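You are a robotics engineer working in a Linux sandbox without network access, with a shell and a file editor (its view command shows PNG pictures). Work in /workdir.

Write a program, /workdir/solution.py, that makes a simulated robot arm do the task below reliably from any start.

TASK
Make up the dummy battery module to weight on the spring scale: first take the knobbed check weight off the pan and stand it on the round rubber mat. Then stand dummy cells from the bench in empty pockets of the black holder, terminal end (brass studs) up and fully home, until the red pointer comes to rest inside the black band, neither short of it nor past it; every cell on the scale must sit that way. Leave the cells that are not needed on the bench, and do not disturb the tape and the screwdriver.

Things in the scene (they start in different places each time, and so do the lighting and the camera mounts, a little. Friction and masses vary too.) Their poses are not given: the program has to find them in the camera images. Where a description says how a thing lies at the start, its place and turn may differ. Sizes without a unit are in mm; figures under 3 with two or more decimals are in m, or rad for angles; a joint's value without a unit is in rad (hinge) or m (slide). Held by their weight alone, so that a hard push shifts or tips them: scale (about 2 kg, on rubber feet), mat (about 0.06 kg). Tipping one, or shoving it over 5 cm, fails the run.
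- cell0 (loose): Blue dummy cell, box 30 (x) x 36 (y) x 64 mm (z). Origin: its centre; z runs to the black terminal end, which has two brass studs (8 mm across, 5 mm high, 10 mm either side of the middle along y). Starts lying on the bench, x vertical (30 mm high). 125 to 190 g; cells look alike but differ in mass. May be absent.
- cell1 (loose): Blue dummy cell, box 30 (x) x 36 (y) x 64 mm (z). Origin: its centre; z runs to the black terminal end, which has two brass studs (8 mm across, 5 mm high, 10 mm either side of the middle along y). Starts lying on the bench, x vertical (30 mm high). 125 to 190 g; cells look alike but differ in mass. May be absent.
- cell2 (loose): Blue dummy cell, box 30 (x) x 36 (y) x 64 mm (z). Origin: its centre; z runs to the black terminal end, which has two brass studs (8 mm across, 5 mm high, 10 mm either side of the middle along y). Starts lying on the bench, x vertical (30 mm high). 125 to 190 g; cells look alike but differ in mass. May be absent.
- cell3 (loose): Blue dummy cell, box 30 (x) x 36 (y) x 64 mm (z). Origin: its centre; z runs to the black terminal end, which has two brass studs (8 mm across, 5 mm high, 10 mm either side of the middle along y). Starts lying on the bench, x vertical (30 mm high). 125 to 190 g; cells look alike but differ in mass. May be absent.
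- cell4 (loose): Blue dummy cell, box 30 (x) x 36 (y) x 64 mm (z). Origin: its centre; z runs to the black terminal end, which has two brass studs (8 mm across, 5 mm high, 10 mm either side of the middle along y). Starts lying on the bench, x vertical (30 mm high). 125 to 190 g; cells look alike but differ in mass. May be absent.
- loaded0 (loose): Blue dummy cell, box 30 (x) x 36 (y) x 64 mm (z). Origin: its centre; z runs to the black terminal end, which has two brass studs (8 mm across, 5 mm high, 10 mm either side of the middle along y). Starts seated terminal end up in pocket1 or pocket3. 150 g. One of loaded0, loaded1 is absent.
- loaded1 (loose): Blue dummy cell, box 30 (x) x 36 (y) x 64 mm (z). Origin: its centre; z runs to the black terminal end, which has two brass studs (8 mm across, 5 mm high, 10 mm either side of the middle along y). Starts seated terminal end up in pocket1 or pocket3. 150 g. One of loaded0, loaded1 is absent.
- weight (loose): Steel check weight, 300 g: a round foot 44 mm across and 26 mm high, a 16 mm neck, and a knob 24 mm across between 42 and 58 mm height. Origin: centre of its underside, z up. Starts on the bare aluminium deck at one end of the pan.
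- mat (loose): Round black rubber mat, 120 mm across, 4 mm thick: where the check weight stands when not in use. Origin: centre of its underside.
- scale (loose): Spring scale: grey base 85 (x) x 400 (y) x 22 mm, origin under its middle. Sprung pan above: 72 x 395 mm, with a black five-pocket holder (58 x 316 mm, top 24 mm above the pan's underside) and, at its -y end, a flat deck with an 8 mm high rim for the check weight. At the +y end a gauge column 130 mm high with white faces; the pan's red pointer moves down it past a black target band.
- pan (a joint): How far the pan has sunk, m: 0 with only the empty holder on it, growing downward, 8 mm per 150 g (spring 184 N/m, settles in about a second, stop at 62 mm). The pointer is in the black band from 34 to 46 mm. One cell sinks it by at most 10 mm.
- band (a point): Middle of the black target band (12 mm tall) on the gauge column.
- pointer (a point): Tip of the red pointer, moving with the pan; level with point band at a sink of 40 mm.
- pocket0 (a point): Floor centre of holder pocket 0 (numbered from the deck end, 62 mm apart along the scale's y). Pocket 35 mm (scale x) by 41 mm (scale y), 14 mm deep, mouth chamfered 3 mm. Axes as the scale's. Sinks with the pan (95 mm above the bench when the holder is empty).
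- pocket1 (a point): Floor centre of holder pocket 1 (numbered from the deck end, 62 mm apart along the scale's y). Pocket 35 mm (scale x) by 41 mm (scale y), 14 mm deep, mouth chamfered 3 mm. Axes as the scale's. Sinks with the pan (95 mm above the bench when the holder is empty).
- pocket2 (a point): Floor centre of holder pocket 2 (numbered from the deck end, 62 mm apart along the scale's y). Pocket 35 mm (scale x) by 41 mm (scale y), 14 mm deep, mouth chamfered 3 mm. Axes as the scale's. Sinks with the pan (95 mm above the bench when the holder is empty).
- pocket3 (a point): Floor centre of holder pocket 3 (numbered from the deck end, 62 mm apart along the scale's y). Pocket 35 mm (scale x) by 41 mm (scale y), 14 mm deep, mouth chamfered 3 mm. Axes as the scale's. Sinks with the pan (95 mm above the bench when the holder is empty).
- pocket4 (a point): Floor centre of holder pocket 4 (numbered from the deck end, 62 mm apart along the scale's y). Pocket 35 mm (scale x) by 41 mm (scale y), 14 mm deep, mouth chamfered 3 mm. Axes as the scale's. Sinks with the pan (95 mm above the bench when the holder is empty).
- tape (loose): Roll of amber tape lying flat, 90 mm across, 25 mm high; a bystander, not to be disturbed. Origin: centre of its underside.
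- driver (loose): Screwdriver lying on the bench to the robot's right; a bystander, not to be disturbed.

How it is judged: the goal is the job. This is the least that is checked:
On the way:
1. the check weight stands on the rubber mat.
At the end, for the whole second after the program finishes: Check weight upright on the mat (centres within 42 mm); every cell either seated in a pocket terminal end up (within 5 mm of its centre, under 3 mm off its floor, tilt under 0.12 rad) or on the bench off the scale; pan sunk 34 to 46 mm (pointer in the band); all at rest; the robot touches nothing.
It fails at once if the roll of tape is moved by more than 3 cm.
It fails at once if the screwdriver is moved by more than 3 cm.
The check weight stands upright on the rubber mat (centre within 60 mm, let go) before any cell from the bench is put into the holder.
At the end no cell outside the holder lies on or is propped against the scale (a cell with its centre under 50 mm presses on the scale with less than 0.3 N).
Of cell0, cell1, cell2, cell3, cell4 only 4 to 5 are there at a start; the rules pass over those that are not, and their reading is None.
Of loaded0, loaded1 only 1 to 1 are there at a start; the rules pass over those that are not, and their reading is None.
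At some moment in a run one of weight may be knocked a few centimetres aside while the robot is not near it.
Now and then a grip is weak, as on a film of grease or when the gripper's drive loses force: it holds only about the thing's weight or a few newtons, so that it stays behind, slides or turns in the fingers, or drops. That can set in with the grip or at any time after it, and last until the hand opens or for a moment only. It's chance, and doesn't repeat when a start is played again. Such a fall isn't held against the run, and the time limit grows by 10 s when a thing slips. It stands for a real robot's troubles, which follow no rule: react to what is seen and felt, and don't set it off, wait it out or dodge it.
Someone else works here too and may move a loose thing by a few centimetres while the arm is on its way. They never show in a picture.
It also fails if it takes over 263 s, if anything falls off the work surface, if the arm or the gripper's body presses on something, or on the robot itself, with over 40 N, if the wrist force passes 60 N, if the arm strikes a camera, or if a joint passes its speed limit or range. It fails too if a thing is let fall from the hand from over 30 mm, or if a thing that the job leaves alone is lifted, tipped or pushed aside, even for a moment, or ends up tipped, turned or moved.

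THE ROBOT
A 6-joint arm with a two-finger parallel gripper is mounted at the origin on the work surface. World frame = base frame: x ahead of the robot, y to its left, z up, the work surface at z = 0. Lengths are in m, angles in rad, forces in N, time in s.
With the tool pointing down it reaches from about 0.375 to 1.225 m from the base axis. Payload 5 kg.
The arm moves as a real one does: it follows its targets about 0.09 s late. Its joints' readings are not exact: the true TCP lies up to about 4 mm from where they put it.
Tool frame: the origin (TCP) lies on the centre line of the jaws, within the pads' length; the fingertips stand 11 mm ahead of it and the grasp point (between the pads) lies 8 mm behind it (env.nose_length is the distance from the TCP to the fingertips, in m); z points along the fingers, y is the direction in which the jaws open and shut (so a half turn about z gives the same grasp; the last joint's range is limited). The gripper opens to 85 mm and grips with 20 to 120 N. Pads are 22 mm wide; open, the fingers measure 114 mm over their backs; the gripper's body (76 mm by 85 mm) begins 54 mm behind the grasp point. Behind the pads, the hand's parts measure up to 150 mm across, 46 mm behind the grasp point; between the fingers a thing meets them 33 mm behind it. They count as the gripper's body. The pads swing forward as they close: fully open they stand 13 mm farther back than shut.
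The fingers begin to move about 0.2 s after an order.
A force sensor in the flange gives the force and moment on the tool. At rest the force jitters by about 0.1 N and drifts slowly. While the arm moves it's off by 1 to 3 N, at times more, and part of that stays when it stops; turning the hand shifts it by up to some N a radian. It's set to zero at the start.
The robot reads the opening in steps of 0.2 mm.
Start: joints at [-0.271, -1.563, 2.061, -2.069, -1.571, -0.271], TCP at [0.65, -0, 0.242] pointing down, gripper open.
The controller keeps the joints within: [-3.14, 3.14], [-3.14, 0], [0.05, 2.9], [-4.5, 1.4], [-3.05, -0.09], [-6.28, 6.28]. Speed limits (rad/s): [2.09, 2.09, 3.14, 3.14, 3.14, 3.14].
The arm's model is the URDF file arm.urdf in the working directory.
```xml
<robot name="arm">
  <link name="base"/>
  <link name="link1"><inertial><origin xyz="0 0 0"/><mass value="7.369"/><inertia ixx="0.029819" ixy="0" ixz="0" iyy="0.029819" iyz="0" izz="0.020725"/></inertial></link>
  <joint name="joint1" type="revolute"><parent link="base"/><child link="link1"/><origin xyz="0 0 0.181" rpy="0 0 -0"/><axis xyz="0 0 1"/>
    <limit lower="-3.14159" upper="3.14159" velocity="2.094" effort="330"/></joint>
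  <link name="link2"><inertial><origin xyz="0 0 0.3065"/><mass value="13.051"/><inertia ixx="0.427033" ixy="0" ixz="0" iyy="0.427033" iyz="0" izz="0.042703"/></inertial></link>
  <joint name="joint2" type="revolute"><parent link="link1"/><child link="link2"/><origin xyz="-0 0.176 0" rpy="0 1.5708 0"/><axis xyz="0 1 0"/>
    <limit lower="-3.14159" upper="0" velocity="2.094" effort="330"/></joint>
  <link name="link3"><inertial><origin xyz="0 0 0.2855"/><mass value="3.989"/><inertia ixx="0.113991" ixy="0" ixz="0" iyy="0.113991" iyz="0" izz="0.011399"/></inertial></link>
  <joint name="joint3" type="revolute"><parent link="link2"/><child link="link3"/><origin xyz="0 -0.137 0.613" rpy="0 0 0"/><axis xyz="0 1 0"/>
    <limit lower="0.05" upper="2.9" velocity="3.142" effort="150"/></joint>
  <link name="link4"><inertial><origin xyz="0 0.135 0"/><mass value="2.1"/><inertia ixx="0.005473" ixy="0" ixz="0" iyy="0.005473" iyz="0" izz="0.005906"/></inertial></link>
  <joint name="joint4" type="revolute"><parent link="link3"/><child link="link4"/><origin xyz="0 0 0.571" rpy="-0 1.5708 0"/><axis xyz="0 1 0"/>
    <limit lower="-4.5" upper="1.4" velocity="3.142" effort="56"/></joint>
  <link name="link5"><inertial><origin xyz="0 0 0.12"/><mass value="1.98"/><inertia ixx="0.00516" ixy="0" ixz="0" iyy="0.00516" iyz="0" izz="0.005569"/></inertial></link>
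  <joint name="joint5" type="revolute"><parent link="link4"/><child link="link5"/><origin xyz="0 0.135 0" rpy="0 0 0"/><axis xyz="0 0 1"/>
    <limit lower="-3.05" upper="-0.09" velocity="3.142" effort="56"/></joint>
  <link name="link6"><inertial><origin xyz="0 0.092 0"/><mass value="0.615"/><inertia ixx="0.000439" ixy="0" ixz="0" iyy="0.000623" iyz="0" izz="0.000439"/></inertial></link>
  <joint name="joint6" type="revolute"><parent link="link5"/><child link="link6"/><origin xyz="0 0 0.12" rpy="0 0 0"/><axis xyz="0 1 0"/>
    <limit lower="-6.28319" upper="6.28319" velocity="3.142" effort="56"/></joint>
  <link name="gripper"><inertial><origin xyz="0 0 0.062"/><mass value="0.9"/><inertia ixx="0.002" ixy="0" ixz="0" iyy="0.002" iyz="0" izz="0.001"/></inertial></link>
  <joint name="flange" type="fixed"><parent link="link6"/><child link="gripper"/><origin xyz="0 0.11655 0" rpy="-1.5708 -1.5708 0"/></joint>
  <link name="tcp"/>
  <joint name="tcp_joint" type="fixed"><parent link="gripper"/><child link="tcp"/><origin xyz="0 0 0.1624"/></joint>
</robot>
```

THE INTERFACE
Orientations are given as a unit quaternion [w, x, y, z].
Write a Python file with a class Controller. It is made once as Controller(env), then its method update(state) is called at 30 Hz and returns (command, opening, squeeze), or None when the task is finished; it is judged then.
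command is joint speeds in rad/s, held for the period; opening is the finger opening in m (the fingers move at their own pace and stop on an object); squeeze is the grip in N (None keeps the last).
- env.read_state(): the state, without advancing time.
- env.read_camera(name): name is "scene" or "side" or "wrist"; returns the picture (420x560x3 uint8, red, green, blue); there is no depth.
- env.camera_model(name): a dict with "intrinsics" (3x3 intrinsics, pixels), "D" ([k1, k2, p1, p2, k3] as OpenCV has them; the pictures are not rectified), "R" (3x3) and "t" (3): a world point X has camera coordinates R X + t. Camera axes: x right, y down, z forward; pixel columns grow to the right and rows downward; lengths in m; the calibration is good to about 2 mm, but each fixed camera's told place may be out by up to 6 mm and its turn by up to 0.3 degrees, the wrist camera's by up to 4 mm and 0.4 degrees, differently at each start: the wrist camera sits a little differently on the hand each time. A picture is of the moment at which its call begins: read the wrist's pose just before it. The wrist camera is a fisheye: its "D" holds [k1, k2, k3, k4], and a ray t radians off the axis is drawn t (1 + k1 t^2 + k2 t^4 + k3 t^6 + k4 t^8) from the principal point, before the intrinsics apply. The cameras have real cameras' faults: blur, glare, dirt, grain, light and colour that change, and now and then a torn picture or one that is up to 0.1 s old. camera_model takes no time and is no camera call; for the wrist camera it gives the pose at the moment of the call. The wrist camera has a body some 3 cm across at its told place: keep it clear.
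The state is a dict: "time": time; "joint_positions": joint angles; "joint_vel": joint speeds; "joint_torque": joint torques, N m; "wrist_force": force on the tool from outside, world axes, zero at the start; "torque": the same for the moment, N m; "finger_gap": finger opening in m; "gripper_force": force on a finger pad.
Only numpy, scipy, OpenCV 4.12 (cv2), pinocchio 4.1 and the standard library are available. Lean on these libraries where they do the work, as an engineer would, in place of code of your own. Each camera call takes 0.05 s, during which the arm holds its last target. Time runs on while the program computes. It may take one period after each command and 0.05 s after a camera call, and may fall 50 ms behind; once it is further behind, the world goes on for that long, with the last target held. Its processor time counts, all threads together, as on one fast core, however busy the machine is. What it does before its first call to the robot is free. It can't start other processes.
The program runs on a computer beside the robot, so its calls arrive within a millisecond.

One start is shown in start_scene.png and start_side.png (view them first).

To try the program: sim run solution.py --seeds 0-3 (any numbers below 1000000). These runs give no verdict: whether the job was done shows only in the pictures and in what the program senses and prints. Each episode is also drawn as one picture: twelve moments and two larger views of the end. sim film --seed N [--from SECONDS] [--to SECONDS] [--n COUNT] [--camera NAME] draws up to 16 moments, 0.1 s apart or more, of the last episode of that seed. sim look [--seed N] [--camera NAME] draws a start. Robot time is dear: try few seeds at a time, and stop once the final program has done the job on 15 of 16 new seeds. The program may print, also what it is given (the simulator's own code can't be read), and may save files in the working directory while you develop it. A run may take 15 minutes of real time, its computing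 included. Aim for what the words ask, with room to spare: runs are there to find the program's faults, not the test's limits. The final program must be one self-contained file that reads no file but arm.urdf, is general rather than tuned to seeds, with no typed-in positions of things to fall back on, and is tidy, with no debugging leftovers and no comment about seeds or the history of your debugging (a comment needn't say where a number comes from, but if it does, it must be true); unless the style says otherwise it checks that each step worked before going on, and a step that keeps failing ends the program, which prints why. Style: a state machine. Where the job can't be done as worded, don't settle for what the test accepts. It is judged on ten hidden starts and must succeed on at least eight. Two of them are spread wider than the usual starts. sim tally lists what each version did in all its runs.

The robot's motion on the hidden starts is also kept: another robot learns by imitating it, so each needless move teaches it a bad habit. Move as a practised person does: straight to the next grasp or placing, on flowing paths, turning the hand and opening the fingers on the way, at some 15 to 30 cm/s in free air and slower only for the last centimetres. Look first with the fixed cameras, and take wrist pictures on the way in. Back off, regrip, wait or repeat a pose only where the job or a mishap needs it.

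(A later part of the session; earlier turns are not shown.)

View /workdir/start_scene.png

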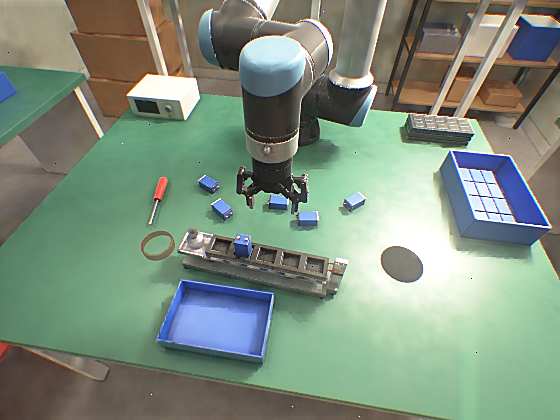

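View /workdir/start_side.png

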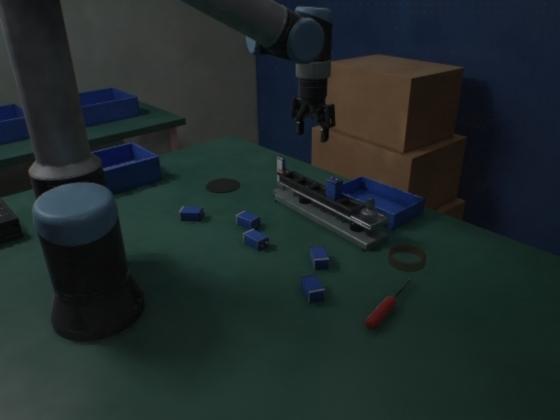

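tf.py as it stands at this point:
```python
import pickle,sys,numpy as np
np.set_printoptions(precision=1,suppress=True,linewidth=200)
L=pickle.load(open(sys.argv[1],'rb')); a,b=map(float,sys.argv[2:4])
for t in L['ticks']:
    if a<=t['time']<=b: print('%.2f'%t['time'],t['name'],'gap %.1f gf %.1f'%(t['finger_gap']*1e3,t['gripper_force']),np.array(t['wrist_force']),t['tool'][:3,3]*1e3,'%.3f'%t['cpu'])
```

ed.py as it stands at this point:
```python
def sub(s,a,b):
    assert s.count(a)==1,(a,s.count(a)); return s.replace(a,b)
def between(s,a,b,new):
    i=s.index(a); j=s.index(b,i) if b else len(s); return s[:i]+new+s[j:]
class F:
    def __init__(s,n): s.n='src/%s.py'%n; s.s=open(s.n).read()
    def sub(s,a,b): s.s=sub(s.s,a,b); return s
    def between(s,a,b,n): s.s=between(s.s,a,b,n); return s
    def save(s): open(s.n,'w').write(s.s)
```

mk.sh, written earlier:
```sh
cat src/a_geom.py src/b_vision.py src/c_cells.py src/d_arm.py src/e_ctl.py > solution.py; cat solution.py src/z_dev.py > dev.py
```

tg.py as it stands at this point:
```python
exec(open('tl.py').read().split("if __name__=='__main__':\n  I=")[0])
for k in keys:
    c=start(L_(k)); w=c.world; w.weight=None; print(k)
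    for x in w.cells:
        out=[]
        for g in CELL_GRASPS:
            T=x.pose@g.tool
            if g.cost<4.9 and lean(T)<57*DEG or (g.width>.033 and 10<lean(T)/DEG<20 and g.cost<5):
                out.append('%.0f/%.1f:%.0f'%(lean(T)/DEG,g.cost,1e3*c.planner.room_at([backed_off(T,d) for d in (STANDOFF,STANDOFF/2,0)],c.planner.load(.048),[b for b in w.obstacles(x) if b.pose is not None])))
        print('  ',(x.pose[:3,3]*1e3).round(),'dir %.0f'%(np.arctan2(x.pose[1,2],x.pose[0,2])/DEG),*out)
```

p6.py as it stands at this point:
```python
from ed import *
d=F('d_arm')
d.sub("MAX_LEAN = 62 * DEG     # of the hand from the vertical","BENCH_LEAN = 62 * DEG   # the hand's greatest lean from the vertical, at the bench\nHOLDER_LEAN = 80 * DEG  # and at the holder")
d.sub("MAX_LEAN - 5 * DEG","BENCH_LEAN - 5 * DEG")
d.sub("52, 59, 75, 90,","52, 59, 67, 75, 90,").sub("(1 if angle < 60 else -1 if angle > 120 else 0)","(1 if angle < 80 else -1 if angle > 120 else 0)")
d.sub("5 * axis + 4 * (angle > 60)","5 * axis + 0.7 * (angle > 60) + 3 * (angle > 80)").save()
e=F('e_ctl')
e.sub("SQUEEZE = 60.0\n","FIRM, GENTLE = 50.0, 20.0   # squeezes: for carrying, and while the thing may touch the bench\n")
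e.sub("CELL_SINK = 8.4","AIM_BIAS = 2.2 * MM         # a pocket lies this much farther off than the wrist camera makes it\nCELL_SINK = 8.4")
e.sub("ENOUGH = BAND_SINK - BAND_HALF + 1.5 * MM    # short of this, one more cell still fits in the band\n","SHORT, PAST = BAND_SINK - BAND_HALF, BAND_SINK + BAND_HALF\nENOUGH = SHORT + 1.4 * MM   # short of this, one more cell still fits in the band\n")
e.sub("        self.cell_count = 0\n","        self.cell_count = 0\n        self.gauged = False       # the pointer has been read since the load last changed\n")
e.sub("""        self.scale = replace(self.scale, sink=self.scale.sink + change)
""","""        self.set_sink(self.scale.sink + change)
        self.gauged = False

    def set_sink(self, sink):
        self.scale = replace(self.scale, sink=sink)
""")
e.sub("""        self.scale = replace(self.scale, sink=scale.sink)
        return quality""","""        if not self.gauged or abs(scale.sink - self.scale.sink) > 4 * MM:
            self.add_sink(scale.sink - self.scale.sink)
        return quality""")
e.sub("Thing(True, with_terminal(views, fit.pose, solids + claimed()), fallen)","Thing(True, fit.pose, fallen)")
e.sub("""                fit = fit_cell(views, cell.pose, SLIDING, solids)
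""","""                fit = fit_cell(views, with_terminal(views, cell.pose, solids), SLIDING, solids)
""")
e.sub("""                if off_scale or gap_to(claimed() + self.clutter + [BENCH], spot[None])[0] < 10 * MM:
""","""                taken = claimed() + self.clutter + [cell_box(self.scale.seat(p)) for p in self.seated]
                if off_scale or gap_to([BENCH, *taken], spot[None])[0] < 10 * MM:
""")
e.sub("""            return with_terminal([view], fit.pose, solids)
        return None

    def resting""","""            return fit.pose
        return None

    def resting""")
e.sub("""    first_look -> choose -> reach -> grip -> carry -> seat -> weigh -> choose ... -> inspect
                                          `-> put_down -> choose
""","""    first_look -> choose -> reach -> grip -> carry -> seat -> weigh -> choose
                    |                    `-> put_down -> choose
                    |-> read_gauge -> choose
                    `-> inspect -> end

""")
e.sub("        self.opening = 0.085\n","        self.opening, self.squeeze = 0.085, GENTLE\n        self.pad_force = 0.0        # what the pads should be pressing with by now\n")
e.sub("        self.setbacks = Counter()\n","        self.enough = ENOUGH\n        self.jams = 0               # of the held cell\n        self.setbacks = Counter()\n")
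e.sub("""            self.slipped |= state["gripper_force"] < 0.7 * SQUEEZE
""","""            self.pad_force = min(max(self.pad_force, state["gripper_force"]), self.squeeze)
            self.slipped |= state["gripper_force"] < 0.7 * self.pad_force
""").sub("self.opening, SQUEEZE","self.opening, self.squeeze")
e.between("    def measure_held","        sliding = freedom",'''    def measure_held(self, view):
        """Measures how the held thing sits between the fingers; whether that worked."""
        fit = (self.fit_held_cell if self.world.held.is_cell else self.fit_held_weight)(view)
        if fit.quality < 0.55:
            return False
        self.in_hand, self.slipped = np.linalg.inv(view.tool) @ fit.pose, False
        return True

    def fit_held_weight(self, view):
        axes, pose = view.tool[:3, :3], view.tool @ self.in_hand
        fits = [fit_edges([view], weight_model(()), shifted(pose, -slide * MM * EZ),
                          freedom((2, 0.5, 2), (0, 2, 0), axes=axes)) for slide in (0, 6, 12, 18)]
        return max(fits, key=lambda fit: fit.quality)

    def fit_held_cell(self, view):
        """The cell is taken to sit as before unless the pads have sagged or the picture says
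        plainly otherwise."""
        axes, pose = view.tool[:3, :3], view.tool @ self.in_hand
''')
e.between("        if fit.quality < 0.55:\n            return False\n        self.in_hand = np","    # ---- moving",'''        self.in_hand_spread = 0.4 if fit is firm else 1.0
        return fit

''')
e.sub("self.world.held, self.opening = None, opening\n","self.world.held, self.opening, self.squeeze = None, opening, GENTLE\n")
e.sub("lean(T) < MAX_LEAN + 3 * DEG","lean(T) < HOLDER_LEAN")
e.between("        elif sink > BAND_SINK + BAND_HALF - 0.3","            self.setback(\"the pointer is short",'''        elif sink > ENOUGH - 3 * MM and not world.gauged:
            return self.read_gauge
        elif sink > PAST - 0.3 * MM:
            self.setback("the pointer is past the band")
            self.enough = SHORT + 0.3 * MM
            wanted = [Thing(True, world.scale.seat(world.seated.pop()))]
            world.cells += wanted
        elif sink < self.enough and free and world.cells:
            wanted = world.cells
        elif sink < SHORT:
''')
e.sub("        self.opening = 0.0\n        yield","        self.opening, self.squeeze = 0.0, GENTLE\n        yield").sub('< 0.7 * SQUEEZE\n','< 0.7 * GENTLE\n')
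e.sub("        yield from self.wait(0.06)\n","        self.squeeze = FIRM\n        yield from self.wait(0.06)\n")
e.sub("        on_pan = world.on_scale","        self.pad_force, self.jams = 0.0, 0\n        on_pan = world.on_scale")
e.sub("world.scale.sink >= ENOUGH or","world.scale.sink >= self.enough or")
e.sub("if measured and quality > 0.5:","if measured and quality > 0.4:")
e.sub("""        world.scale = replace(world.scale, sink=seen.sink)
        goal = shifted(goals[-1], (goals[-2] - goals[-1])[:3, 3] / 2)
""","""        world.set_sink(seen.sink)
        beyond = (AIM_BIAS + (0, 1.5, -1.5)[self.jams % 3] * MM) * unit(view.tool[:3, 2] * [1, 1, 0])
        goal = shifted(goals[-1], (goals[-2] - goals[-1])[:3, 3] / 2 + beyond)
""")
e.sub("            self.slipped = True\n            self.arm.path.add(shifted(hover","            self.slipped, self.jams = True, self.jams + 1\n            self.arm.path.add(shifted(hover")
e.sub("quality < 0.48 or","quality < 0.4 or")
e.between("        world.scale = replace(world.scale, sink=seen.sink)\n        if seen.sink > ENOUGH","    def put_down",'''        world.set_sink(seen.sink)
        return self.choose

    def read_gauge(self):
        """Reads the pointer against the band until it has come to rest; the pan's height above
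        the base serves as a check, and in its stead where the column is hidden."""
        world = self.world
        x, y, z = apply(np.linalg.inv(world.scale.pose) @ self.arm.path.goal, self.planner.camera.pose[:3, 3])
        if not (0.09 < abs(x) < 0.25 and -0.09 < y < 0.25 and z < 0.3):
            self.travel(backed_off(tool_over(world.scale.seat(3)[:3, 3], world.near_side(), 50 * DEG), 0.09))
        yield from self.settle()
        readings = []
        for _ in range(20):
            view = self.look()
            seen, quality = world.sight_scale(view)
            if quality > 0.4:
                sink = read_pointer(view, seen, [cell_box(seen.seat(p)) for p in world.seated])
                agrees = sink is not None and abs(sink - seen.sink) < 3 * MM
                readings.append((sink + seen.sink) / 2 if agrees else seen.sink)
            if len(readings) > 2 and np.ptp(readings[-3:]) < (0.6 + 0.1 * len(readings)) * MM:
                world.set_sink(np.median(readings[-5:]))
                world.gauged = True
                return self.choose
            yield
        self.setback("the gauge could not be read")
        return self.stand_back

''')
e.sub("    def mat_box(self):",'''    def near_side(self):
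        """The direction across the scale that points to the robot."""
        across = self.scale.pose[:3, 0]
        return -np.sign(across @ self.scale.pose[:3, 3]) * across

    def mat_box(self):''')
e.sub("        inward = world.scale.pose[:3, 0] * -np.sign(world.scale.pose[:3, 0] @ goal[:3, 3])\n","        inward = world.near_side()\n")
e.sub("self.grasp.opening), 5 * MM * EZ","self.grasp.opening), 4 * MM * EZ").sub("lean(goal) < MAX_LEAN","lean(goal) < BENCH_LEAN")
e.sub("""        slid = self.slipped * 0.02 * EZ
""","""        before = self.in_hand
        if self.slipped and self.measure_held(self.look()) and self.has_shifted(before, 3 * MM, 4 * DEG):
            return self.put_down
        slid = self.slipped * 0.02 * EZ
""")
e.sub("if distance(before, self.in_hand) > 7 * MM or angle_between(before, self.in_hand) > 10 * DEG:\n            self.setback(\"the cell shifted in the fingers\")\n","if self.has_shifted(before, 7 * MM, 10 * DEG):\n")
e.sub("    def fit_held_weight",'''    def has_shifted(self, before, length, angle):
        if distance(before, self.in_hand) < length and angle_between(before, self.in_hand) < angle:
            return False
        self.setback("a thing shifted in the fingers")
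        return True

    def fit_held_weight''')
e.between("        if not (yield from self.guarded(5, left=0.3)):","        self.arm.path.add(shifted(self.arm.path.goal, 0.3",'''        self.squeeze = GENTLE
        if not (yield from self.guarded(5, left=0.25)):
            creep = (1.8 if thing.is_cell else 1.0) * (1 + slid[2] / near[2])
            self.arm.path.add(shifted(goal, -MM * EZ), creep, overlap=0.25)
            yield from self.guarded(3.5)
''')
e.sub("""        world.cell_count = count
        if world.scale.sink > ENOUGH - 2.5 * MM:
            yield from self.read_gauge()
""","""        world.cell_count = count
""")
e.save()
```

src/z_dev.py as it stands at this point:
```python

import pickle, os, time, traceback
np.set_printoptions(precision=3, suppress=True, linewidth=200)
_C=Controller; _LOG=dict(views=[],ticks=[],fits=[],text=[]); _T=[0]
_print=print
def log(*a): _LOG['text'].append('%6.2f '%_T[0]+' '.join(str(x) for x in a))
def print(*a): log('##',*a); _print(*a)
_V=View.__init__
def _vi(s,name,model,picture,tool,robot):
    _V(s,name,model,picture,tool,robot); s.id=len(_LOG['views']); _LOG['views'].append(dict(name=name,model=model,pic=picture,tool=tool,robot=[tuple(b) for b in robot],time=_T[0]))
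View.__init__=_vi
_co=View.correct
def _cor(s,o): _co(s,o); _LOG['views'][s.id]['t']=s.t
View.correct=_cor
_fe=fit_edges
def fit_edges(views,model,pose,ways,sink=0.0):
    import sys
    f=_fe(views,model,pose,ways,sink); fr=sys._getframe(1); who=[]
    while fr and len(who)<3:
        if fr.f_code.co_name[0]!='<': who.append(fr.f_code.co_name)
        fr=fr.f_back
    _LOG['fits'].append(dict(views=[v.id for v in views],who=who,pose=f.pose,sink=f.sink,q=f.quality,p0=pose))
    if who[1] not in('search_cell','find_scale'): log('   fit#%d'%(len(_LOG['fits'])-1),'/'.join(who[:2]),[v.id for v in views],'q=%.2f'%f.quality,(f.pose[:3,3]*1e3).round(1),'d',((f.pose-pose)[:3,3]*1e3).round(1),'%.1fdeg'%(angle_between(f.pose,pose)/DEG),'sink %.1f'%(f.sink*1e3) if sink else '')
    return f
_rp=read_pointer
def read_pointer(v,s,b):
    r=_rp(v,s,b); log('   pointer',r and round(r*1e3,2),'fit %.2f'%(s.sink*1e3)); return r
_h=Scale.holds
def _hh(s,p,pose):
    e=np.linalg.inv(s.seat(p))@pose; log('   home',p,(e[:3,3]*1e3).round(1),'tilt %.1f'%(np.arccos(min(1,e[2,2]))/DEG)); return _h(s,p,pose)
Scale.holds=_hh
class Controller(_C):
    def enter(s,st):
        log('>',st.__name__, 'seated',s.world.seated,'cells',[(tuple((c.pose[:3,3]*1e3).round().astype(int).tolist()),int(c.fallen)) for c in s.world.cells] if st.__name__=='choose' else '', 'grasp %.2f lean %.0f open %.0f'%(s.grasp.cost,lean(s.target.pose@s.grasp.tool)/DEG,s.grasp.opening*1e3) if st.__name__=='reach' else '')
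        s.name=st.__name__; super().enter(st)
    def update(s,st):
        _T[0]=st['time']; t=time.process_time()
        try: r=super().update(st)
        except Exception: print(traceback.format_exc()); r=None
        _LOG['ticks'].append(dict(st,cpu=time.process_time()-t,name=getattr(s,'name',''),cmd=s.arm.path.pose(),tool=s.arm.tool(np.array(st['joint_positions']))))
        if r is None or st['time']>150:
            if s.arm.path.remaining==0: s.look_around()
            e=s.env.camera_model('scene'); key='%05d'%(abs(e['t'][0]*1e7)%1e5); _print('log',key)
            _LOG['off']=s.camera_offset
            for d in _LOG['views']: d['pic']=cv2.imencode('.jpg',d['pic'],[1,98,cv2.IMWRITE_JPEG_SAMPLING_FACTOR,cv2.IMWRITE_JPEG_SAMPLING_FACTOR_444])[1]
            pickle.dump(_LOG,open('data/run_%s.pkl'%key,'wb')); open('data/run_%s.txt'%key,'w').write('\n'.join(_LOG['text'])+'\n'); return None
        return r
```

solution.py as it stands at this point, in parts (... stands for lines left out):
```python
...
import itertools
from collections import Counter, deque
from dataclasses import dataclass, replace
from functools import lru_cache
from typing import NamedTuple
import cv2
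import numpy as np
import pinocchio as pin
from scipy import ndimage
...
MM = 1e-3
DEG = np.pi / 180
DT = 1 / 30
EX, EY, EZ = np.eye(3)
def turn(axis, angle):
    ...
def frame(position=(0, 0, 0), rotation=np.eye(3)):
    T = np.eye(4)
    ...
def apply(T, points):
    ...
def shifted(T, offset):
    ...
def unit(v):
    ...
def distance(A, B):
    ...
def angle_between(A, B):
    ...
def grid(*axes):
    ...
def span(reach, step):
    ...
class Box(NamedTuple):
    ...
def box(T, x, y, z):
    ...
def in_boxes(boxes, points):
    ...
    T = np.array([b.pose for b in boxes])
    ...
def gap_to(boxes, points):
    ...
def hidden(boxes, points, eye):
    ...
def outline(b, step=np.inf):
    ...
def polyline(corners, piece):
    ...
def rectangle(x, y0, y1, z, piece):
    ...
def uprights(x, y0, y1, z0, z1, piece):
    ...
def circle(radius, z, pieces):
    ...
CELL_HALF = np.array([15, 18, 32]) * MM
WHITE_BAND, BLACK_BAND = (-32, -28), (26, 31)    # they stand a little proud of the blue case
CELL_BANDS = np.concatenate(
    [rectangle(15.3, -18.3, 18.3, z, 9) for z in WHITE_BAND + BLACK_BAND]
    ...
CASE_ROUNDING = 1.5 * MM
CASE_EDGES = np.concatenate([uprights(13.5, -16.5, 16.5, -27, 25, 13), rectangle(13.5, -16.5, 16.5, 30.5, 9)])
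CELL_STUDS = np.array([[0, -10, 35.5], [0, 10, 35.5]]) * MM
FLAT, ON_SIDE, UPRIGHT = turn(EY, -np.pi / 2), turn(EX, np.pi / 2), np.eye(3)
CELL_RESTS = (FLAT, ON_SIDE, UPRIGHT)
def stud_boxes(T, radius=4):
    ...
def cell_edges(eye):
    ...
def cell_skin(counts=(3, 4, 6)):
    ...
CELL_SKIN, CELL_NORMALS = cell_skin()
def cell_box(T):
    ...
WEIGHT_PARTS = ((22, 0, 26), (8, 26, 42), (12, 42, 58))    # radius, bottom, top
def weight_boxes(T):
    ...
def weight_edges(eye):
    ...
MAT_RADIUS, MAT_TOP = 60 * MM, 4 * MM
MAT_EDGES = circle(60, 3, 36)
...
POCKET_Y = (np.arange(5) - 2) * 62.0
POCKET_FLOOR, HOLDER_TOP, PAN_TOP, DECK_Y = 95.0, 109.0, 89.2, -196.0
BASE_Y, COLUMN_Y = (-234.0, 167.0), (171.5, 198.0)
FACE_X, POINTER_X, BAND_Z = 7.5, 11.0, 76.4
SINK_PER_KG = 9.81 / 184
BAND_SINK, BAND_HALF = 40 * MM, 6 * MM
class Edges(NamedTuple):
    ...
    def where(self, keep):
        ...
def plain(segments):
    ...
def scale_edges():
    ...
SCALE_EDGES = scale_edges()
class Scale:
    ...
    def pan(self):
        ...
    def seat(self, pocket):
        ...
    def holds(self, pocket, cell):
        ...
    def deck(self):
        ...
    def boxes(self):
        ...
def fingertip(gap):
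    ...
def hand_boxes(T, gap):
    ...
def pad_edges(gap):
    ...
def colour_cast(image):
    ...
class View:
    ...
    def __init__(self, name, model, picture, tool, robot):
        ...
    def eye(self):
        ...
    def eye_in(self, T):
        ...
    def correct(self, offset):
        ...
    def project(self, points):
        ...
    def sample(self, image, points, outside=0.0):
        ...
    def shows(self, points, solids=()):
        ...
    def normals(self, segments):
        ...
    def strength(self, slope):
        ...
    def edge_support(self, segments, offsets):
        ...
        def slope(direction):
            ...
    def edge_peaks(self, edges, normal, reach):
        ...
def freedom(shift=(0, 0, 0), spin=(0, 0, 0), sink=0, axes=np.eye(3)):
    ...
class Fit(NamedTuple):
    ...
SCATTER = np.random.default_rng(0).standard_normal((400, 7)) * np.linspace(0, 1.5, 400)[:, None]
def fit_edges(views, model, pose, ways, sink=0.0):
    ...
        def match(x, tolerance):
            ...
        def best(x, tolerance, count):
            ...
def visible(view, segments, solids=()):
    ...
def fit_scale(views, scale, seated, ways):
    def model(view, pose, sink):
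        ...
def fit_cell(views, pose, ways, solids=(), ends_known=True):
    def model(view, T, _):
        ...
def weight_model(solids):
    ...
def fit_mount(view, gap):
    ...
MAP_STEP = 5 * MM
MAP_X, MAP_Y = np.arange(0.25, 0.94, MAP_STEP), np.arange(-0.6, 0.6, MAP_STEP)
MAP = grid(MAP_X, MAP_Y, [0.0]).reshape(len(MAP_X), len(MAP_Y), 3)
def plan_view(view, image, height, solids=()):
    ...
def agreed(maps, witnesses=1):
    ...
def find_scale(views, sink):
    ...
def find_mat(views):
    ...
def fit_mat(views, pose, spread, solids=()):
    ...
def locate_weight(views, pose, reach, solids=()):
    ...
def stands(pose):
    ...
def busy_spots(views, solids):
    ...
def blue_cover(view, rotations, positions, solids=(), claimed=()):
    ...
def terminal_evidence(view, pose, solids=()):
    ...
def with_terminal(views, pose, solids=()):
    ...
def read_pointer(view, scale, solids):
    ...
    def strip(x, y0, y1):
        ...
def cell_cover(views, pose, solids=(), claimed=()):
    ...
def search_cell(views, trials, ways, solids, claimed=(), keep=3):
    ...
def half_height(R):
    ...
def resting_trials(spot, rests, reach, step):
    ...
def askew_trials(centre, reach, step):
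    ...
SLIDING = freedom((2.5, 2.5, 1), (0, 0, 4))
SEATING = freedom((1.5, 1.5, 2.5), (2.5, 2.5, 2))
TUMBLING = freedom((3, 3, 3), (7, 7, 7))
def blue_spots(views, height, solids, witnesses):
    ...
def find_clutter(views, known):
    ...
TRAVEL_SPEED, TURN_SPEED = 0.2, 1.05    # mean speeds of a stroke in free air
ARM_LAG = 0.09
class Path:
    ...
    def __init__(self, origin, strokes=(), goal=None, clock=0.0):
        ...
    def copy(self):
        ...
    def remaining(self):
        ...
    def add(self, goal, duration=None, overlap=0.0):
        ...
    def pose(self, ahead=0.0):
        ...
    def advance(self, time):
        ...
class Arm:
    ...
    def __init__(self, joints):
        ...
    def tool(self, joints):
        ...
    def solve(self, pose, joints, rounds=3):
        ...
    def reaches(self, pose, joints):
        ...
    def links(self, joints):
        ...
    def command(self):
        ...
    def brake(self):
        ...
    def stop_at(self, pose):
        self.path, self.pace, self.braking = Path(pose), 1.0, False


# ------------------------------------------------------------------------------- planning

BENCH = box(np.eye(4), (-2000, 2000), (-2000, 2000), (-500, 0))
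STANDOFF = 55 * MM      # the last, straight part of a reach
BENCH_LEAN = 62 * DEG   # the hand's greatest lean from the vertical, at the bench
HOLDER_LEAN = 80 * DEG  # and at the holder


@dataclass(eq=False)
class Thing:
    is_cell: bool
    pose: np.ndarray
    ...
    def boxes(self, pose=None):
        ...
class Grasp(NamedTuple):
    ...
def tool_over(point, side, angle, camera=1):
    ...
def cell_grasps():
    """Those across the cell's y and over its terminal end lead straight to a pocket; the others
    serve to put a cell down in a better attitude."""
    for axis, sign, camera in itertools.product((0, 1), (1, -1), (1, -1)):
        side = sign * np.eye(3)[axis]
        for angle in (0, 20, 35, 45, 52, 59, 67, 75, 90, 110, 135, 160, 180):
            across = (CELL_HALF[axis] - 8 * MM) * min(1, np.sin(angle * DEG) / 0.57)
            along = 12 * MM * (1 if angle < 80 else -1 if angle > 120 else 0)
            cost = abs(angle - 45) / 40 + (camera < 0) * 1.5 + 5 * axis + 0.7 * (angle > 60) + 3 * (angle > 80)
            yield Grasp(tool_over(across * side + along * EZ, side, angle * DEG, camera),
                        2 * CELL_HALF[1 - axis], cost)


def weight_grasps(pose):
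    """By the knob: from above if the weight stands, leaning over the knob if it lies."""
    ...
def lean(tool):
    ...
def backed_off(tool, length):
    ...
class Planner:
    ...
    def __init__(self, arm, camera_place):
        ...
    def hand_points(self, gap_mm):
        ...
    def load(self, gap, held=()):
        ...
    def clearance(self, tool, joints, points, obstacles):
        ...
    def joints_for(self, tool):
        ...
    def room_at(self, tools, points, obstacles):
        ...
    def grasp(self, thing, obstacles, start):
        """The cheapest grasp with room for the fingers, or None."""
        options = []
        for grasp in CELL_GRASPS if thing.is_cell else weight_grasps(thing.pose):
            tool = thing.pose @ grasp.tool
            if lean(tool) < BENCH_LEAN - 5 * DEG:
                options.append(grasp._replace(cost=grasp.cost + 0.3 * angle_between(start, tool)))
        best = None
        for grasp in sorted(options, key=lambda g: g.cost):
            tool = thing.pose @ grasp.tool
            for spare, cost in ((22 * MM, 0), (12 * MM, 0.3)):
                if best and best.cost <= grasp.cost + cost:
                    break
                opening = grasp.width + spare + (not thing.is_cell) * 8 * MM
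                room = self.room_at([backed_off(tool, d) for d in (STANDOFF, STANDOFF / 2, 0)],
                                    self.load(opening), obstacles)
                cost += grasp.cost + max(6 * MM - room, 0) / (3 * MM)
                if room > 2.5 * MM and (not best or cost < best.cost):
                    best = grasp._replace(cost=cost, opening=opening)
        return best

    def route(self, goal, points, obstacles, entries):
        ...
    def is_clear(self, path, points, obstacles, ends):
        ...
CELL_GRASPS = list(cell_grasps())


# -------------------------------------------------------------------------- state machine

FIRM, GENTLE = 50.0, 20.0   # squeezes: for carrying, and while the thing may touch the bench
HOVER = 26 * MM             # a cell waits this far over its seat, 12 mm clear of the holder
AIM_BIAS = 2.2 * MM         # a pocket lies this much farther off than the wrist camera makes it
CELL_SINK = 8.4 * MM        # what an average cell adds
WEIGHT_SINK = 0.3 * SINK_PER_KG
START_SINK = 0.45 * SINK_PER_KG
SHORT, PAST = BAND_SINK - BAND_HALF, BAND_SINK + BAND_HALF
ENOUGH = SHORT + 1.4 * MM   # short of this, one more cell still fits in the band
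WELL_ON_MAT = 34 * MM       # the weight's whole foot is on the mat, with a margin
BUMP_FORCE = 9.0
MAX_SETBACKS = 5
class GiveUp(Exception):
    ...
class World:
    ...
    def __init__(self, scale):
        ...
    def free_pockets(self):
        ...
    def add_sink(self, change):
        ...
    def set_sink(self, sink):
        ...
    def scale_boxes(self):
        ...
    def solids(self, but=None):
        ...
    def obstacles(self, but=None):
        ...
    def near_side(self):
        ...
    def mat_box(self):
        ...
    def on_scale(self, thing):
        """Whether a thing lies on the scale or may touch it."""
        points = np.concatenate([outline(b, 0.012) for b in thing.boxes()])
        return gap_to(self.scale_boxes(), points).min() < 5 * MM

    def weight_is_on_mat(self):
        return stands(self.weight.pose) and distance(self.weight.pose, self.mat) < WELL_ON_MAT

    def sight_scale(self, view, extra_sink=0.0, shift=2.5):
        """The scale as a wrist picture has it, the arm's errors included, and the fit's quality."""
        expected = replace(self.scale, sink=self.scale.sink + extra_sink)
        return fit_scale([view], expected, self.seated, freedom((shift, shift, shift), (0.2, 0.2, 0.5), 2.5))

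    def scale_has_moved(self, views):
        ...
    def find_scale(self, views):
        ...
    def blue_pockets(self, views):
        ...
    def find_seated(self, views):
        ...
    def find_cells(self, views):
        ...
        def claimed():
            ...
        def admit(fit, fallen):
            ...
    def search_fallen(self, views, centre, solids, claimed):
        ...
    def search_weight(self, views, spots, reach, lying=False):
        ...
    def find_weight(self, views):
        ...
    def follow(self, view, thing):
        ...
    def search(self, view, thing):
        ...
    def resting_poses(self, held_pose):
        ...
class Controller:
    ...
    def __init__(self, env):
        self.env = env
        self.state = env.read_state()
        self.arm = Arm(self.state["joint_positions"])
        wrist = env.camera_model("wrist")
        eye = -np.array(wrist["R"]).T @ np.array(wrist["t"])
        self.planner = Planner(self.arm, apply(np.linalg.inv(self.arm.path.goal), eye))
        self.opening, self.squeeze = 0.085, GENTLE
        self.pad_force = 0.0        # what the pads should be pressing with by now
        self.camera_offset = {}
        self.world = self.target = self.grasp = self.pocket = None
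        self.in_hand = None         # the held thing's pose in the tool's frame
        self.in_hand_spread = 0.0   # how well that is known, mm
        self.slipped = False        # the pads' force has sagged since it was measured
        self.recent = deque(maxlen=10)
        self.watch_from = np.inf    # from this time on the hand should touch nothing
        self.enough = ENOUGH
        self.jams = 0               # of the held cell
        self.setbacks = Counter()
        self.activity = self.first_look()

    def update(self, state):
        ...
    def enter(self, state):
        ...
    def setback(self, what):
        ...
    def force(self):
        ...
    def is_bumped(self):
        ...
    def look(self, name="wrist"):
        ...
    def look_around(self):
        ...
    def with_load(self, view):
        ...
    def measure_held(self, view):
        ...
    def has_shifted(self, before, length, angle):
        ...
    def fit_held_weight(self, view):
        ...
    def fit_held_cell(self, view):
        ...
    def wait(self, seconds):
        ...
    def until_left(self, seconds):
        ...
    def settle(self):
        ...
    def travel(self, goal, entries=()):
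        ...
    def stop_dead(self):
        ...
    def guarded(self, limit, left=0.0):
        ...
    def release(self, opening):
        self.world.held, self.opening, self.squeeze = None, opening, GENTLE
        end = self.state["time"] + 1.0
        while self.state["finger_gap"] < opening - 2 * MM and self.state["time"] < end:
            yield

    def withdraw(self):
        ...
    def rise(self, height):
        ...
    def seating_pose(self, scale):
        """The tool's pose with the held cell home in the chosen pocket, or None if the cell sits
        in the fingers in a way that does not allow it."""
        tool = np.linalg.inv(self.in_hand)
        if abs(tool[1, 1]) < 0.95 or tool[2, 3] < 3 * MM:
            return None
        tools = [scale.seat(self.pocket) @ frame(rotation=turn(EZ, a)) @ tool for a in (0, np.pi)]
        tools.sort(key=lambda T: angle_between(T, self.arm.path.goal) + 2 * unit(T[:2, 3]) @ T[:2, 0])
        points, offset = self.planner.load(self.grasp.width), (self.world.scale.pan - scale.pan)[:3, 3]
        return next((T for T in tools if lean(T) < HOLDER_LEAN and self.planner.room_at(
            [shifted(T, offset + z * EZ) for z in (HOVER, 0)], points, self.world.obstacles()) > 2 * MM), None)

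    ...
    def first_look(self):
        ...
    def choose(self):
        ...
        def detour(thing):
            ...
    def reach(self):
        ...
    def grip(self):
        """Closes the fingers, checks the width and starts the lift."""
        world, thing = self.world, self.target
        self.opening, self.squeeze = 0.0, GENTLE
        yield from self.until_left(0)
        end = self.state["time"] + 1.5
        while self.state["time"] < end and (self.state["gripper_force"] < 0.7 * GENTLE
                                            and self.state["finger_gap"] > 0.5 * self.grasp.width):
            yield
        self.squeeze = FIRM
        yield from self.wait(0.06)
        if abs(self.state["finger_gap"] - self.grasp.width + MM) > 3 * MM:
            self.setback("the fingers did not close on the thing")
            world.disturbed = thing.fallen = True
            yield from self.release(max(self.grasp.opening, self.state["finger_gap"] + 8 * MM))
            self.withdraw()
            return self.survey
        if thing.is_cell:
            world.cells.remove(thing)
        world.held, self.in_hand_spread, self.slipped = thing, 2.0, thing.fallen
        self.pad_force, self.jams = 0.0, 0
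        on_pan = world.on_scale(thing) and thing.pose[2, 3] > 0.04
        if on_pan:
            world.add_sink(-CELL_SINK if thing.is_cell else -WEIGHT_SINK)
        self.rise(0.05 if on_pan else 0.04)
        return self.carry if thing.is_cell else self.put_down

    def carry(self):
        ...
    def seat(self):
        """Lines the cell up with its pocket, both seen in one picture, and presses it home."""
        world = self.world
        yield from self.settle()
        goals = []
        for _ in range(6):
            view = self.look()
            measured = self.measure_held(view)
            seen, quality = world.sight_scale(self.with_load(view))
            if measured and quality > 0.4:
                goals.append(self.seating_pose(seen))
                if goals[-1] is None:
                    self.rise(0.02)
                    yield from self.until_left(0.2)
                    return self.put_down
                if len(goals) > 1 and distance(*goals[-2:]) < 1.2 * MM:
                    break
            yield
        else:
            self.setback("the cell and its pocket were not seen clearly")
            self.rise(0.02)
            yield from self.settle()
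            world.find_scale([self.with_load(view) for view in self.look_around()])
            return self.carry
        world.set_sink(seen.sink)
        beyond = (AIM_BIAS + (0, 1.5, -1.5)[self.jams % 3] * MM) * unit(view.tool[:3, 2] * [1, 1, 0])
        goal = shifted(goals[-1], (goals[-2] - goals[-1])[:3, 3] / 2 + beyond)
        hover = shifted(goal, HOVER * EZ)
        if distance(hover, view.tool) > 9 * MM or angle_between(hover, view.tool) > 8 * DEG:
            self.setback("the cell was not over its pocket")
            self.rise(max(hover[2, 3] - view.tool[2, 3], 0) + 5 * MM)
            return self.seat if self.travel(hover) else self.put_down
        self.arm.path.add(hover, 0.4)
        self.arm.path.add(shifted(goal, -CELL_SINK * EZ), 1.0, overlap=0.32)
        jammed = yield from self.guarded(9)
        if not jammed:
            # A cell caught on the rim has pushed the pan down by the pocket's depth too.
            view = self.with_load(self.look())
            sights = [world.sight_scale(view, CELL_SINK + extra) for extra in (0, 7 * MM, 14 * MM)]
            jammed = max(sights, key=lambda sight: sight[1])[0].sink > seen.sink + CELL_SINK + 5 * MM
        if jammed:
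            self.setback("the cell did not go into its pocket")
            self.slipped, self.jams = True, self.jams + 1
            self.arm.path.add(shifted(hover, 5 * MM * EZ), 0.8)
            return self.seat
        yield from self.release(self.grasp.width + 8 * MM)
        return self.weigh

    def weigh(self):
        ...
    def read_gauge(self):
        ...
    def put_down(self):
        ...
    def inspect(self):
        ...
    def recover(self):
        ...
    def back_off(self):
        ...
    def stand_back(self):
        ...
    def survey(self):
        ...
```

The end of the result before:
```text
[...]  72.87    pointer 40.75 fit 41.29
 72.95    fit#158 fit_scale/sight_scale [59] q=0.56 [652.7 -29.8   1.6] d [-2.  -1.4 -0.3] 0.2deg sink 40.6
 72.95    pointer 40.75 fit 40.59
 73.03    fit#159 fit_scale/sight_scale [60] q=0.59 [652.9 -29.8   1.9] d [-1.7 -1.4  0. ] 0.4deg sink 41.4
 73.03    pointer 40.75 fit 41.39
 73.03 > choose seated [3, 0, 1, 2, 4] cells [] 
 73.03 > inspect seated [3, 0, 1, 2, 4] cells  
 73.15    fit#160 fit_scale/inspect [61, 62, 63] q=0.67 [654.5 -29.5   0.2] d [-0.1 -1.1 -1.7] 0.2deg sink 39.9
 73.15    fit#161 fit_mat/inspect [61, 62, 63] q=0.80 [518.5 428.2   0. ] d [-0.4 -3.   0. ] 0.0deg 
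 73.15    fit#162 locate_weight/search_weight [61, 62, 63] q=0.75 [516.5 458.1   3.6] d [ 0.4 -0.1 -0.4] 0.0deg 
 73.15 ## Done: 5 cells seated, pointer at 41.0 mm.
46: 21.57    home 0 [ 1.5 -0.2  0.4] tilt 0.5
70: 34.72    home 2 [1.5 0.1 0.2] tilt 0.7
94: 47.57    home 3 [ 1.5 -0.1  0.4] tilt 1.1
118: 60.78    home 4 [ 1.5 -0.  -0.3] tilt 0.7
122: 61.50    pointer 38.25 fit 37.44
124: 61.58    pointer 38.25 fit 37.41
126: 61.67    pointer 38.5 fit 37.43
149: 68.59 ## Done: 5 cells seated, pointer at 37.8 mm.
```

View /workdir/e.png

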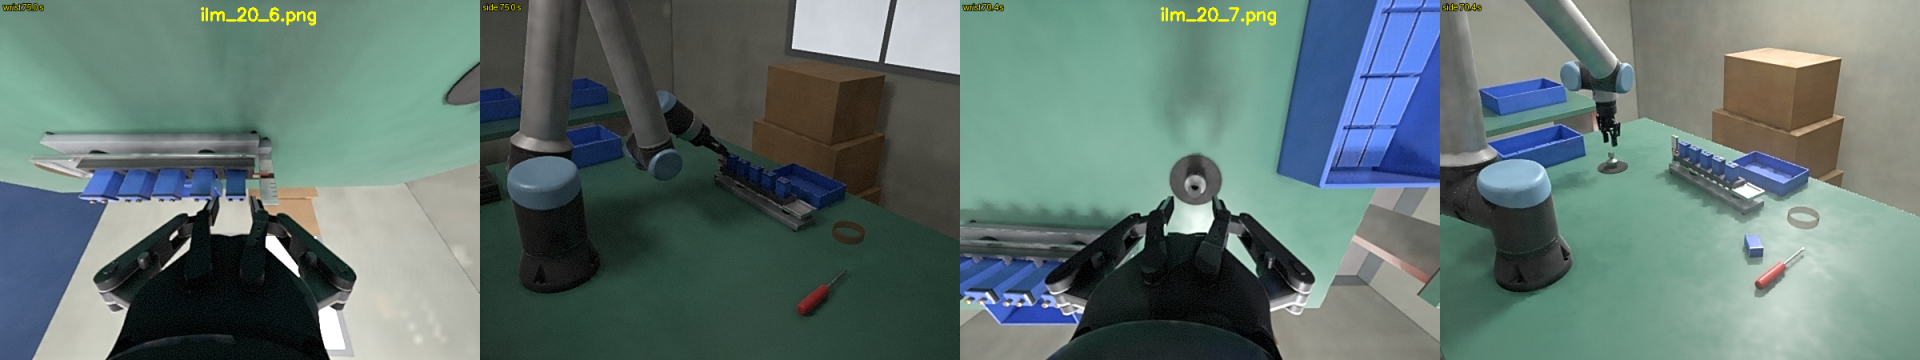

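```bash
cd /workdir && python3 tf.py data/run_48104.pkl 59.9 61.7 | awk 'NR%3==0'; sed -i 's/if g.cost<4.9.*:$/if g.width>.033 and 10<lean(T)\/DEG<32 and g.cost<3.2:/' tg.py; python3 tg.py | grep -B1 -- ':-' | grep -v '^--'; python3 - <<'E'
exec(open('/workdir/tl.py').read().split("if __name__=='__main__':\n  I=")[0])
print(start(L_('48104')).planner.camera.pose[:3,3])
E
```

```text
60.07 seat gap 35.1 gf 50.8 [-1.6 -5.3 -1.6] [650.5  95.8 133. ] 0.000
60.17 seat gap 35.7 gf 11.7 [-1.5 -4.8 -0.8] [650.5  95.7 133. ] 0.000
60.27 seat gap 34.9 gf 56.0 [-1.4 -4.9 -1.5] [650.9  95.5 132.7] 0.000
60.37 seat gap 34.9 gf 56.0 [-1.1 -5.  -1.3] [651.4  95.1 131.3] 0.000
60.47 seat gap 34.9 gf 56.0 [-1.9 -4.1 -1.2] [651.7  94.9 128.2] 0.000
60.57 seat gap 34.9 gf 56.7 [-1.6 -4.7  1.9] [651.7  94.8 123.3] 0.001
60.67 seat gap 34.9 gf 56.5 [-1.5 -4.2  0.1] [651.8  94.8 117.4] 0.000
60.77 seat gap 34.9 gf 56.5 [-2.1 -4.4  1.4] [651.8  94.8 111.1] 0.000
60.87 seat gap 34.9 gf 56.5 [-1.9 -4.   2.7] [651.8  94.8 105.5] 0.000
60.97 seat gap 34.9 gf 56.5 [-1.4 -3.9  2.7] [651.8  94.8 101.5] 0.000
61.07 seat gap 34.9 gf 56.5 [-1.6 -4.3  2.7] [651.8  94.8  99.3] 0.000
61.22 seat gap 34.9 gf 56.5 [-2. -4.  3.] [651.9  94.8  98.6] 0.000
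61.32 seat gap 34.9 gf 56.5 [-2.7 -4.2  2.5] [651.8  94.8  98.8] 0.000
61.42 seat gap 34.9 gf 56.5 [-1.4 -4.1  1.6] [651.8  94.8 100.9] 0.000
61.52 seat gap 34.9 gf 56.5 [-1.2 -3.8 -0. ] [651.8  94.8 106.1] 0.000
61.62 seat gap 34.9 gf 56.4 [-0.8 -4.  -1.8] [651.7  94.8 113.9] 0.000
   [415. 120.  15.] dir -66 31/0.3:10 23/1.2:11 15/1.4:12 31/1.9:10 23/2.8:11 15/3.0:12
   [508. -49.  15.] dir 62 31/0.3:-10 23/1.2:-1 15/1.4:-4 31/1.9:-10 23/2.8:-10 15/3.0:-6
   [ 476. -316.   15.] dir 84 31/0.3:10 23/1.2:11 15/1.4:12 31/1.9:10 23/2.8:11 15/3.0:12
   [515. -45.  14.] dir 81 31/0.3:-0 23/1.2:-1 15/1.4:1 31/1.9:-0 23/2.8:-1 15/3.0:1
48104
   [ 540. -124.   16.] dir -67 31/0.3:-5 23/1.2:-1 15/1.4:1 31/1.9:-5 23/2.8:-1 15/3.0:1
[ 0.07  0.01 -0.13]
```

```bash
cd /workdir && cat > p8.py <<'E'
from ed import *
d=F('d_arm')
d.sub("BENCH_LEAN = 62 * DEG   # the hand's greatest lean from the vertical, at the bench\nHOLDER_LEAN = 80 * DEG  # and at the holder","MAX_LEAN = 62 * DEG     # of the hand from the vertical")
d.sub("BENCH_LEAN - 5 * DEG","MAX_LEAN - 5 * DEG")
d.sub("52, 59, 67, 75, 90,","52, 59, 75, 90,").sub("(1 if angle < 80 else -1 if angle > 120 else 0)","(1 if angle < 60 else -1 if angle > 120 else 0)")
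d.sub("5 * axis + 0.7 * (angle > 60) + 3 * (angle > 80)","5 * axis + 4 * (angle > 60)").save()
e=F('e_ctl')
e.sub("lean(T) < HOLDER_LEAN","lean(T) < MAX_LEAN + 3 * DEG").sub("BENCH_LEAN","MAX_LEAN").sub("AIM_BIAS = 2.2","AIM_BIAS = 1.5")
e.sub("""extra_sink=0.0, shift=2.5):""","""extra_sink=0.0, shift=2.5, give=2.5):""").sub("(0.2, 0.2, 0.5), 2.5))","(0.2, 0.2, 0.5), give))")
e.sub("world.sight_scale(self.with_load(view))","world.sight_scale(self.with_load(view), give=1.5)")
e.sub("distance(*goals[-2:]) < 1.2 * MM:","np.linalg.norm((goals[-1] - goals[-2])[:3, 3] * [1, 1, 0.4]) < 1.2 * MM:")
e.sub("""        jammed = yield from self.guarded(9)
""","""        while self.arm.path.pose()[2, 3] > hover[2, 3] - 8 * MM:
            yield
            if self.slipped:
                self.setback("the grip weakened over the pocket")
                yield from self.arm.brake()
                self.arm.path.add(shifted(hover, 5 * MM * EZ), 0.5)
                return self.seat
        jammed = yield from self.guarded(9)
""").save()
E
python3 p8.py; sh mk.sh; cat > tg2.py <<'E'
exec(open('tl.py').read().split("if __name__=='__main__':\n  I=")[0])
for k,p in (('19730',(.508,-.049)),('25262',(.515,-.045)),('48104',(.54,-.124))):
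    c=start(L_(k)); w=c.world; w.weight=None; w.set_sink(.03); x=min(w.cells,key=lambda x:np.linalg.norm(x.pose[:2,3]-p)); print(k,apply(np.linalg.inv(w.scale.pose),x.pose[:3,3])*1e3)
    for g in CELL_GRASPS:
        T=x.pose@g.tool
        if lean(T)<57*DEG:
            P=c.planner.load(.048); ob=w.obstacles(x); Q=apply(T,P); G=np.array([gap_to([b],Q) for b in ob]); i,j=np.unravel_index(G.argmin(),G.shape)
            print('   lean %.0f cost %.1f room %.0f'%(lean(T)/DEG,g.cost,1e3*c.planner.room_at([backed_off(T,d) for d in (STANDOFF,STANDOFF/2,0)],P,ob)),'box',i,P[j]*1e3,'%.0f'%(G.min()*1e3))
E
python3 tg2.py
```

```text
19730 [-104.26  -29.1    17.34]
   lean 55 cost 0.2 room -24 box 4 [  0.   -65.91 -76.03] -9
   lean 45 cost 0.0 room -21 box 4 [ -38.   -42.5 -102. ] -9
   lean 38 cost 0.2 room -8 box 5 [ -38.   -42.5 -142. ] -8
   lean 31 cost 0.3 room -4 box 4 [-38.  -42.5 -82. ] -4
   lean 15 cost 4.8 room 3 box 4 [-19.   -65.91 -52.06] 3
   lean 0 cost 5.1 room 11 box 4 [-19.   -65.91 -52.06] 11
   lean 20 cost 5.6 room 11 box 3 [-17.   -56.   -32.06] 20
   lean 45 cost 6.2 room 9 box 6 [  89.51   25.13 -114.86] 10
   lean 55 cost 1.8 room -24 box 4 [  0.    65.91 -76.03] -9
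   lean 45 cost 1.5 room -21 box 4 [  38.    42.5 -102. ] -9
   lean 38 cost 1.7 room -11 box 5 [  55.51   25.13 -131.86] -11
   lean 31 cost 1.9 room -9 box 5 [  72.51   25.13 -114.86] -9
   lean 15 cost 6.2 room -0 box 5 [  89.51   25.13 -131.86] -0
   lean 0 cost 6.6 room 11 box 4 [ 19.    65.91 -52.06] 11
   lean 20 cost 7.1 room 11 box 3 [ 17.    56.   -32.06] 20
   lean 45 cost 7.8 room 9 box 6 [-38.  -42.5 -82. ] 27
25262 [-101.58 -110.57   14.14]
   lean 55 cost 0.2 room -5 box 9 [-38.   42.5 -62. ] -4
   lean 45 cost 0.0 room -1 box 3 [  0.   -65.91 -52.06] -1
   lean 38 cost 0.2 room -1 box 4 [-19.   -65.91 -76.03] -1
   lean 31 cost 0.3 room -1 box 3 [-19.   -65.91 -52.06] -1
   lean 15 cost 4.8 room 4 box 4 [-19.   -65.91 -52.06] 4
   lean 0 cost 5.1 room 5 box 4 [-19.   -65.91 -52.06] 5
   lean 20 cost 5.6 room 6 box 3 [ 19.   -65.91 -52.06] 6
   lean 45 cost 6.2 room 2 box 6 [ 17.    56.   -32.06] 2
   lean 55 cost 1.8 room -5 box 9 [ 38.  -42.5 -62. ] -4
   lean 45 cost 1.5 room -1 box 3 [  0.    65.91 -52.06] -1
   lean 38 cost 1.7 room -1 box 4 [ 19.    65.91 -76.03] -1
   lean 31 cost 1.9 room -1 box 3 [ 19.    65.91 -52.06] -1
   lean 15 cost 6.2 room 4 box 4 [ 19.    65.91 -52.06] 4
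   lean 0 cost 6.6 room 5 box 4 [ 19.    65.91 -52.06] 5
   lean 20 cost 7.1 room 6 box 3 [-19.    65.91 -52.06] 6
   lean 45 cost 7.8 room 2 box 6 [-17.   -56.   -32.06] 2
48104 [-112.45  -98.     13.99]
   lean 55 cost 0.2 room -7 box 4 [  0.    65.91 -76.03] -5
   lean 45 cost 0.0 room -5 box 4 [  0.    65.91 -76.03] -4
   lean 38 cost 0.2 room -7 box 4 [-19.    65.91 -76.03] -7
   lean 31 cost 0.3 room -3 box 4 [-19.    65.91 -76.03] -3
   lean 15 cost 4.8 room 8 box 3 [-19.    65.91 -52.06] 8
   lean 0 cost 5.1 room 15 box 4 [-19.    65.91 -52.06] 16
   lean 20 cost 5.6 room 12 box 3 [-17.    56.   -32.06] 23
   lean 45 cost 6.2 room 10 box 12 [  89.52   25.13 -114.85] 10
   lean 55 cost 1.8 room -7 box 4 [  0.   -65.91 -76.03] -5
   lean 45 cost 1.5 room -5 box 4 [  0.   -65.91 -76.03] -4
   lean 38 cost 1.7 room -7 box 4 [ 19.   -65.91 -76.03] -7
   lean 31 cost 1.9 room -3 box 4 [ 19.   -65.91 -76.03] -3
   lean 15 cost 6.2 room 8 box 3 [ 19.   -65.91 -52.06] 8
   lean 0 cost 6.6 room 15 box 4 [ 19.   -65.91 -52.06] 16
   lean 20 cost 7.1 room 12 box 3 [ 17.   -56.   -32.06] 23
   lean 45 cost 7.8 room 10 box 12 [-38.  -42.5 -62. ] 23
```

```bash
cd /workdir && cat > p9.py <<'E'
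from ed import *
d=F('d_arm')
d.sub("""                        2 * CELL_HALF[1 - axis], cost)
""","""                        2 * CELL_HALF[1 - axis], cost)
    for angle, camera in itertools.product(np.arange(0, 360, 18) * DEG, (1, -1)):
        z = turn(EZ, angle) @ EX
        yield Grasp(frame(3 * MM * z + 2.5 * MM * EZ, np.c_[np.cross(camera * EZ, z), camera * EZ, z]), 68 * MM, 8)
""").sub("""    serve to put a cell down in a better attitude.""","""    serve to put a cell down in a better place or attitude, the last ones by its two ends.""")
d.sub("opening = grasp.width + spare + (not thing.is_cell) * 8 * MM","opening = min(grasp.width + spare + (not thing.is_cell) * 8 * MM, WIDEST)")
d.sub("MAX_LEAN = 62","WIDEST = 85 * MM\nMAX_LEAN = 62").save()
e=F('e_ctl')
e.sub("= 0.085, GENTLE","= WIDEST, GENTLE").sub("self.grasp.width + MM) > 3 * MM","self.grasp.width + MM) > 3.5 * MM").sub("self.world.held, self.opening, self.squeeze = None, opening, GENTLE\n        end = self.state[\"time\"] + 1.0\n        while self.state[\"finger_gap\"] < opening - 2","self.world.held, self.opening, self.squeeze = None, min(opening, WIDEST), GENTLE\n        end = self.state[\"time\"] + 1.0\n        while self.state[\"finger_gap\"] < self.opening - 2").save()
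E
python3 p9.py; sed -i "s/st\['time'\]>150/st['time']>200/" src/z_dev.py; sh mk.sh
cat > src/x_drop.py <<'E'
_D=Controller
class Controller(_D):
    """fault injection: PLAN[key] = [(state, nth entry, delay)]"""
    def __init__(s,env):
        super().__init__(env); s.key='%05d'%(abs(env.camera_model('scene')['t'][0]*1e7)%1e5); s.cnt=Counter(); s.due=None; s.plan=PLAN.get(s.key,PLAN.get('*',[]))
    def enter(s,st):
        super().enter(st); s.cnt[s.name]+=1
        for n,k,d in s.plan:
            if n==s.name and k==s.cnt[n]: s.due=s.state['time']+d
    def update(s,st):
        r=super().update(st)
        if r and s.due and s.world.held and st['time']>s.due:
            if st['time']>s.due+.22: s.due=None; print('INJECTED drop at %.1f'%st['time'],(s.arm.path.pose()[:3,3]*1e3).round())
            else: return r[0],s.grasp.width+.008,r[2]
        return r
E
mkdrop(){ (cat dev.py; echo "PLAN=$1"; cat src/x_drop.py) > drop.py; }; declare -f mkdrop > fn.sh
mkdrop "{'23083':[('carry',1,1.1),('seat',2,0.05),('seat',4,0.8)],'01527':[('put_down',1,1.8),('seat',1,0.25),('seat',3,0.45)]}"; sim run drop.py --seeds 2-3
```

```text
seed 2: ran (67.84 s, 3.23 s of it while the program computed)
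  peaks (forces smoothed over 0.04 s; joint_speed as a share of its limit): {'wrist_N': 11.42, 'joint_speed': 0.69}; upsets: ['mat was moved 19 mm at 6.1 s', 'weight knocked at 44.2 s']
  printed:
    INJECTED drop at 13.7 [545.  52. 121.]
    14.2 s: a thing slipped from the fingers
    22.6 s: a cell had to be put down on the bench
    23.1 s: a thing did not stay as it was put down
    INJECTED drop at 36.4 [583. -46. 160.]
    36.8 s: a thing slipped from the fingers
    INJECTED drop at 52.7 [647.  18. 141.]
    52.8 s: the grip weakened over the pocket
    53.2 s: a thing slipped from the fingers
    Done: 5 cells seated, pointer at 43.3 mm.
    log 23083
seed 3: ran (36.62 s, 5.52 s of it while the program computed)
  peaks (forces smoothed over 0.04 s; joint_speed as a share of its limit): {'wrist_N': 8.54, 'joint_speed': 0.65}; upsets: ['mat was moved 25 mm at 5.1 s']
  printed:
    INJECTED drop at 5.4 [560. 225. 109.]
    5.8 s: a thing slipped from the fingers
    INJECTED drop at 21.0 [626. -96. 163.]
    22.0 s: the cell and its pocket were not seen clearly
    24.6 s: the cell and its pocket were not seen clearly
    INJECTED drop at 26.1 [646. -96. 169.]
    27.2 s: the cell and its pocket were not seen clearly
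    29.8 s: the cell and its pocket were not seen clearly
    32.4 s: the cell and its pocket were not seen clearly
    35.0 s: the cell and its pocket were not seen clearly
    Stopped: the cell and its pocket were not seen clearly, 6 times.
    log 01527
seed 2 drawn, picture: /workdir/pics/film_22_2.png
seed 3 drawn, picture: /workdir/pics/film_22_3.png
2 run
```

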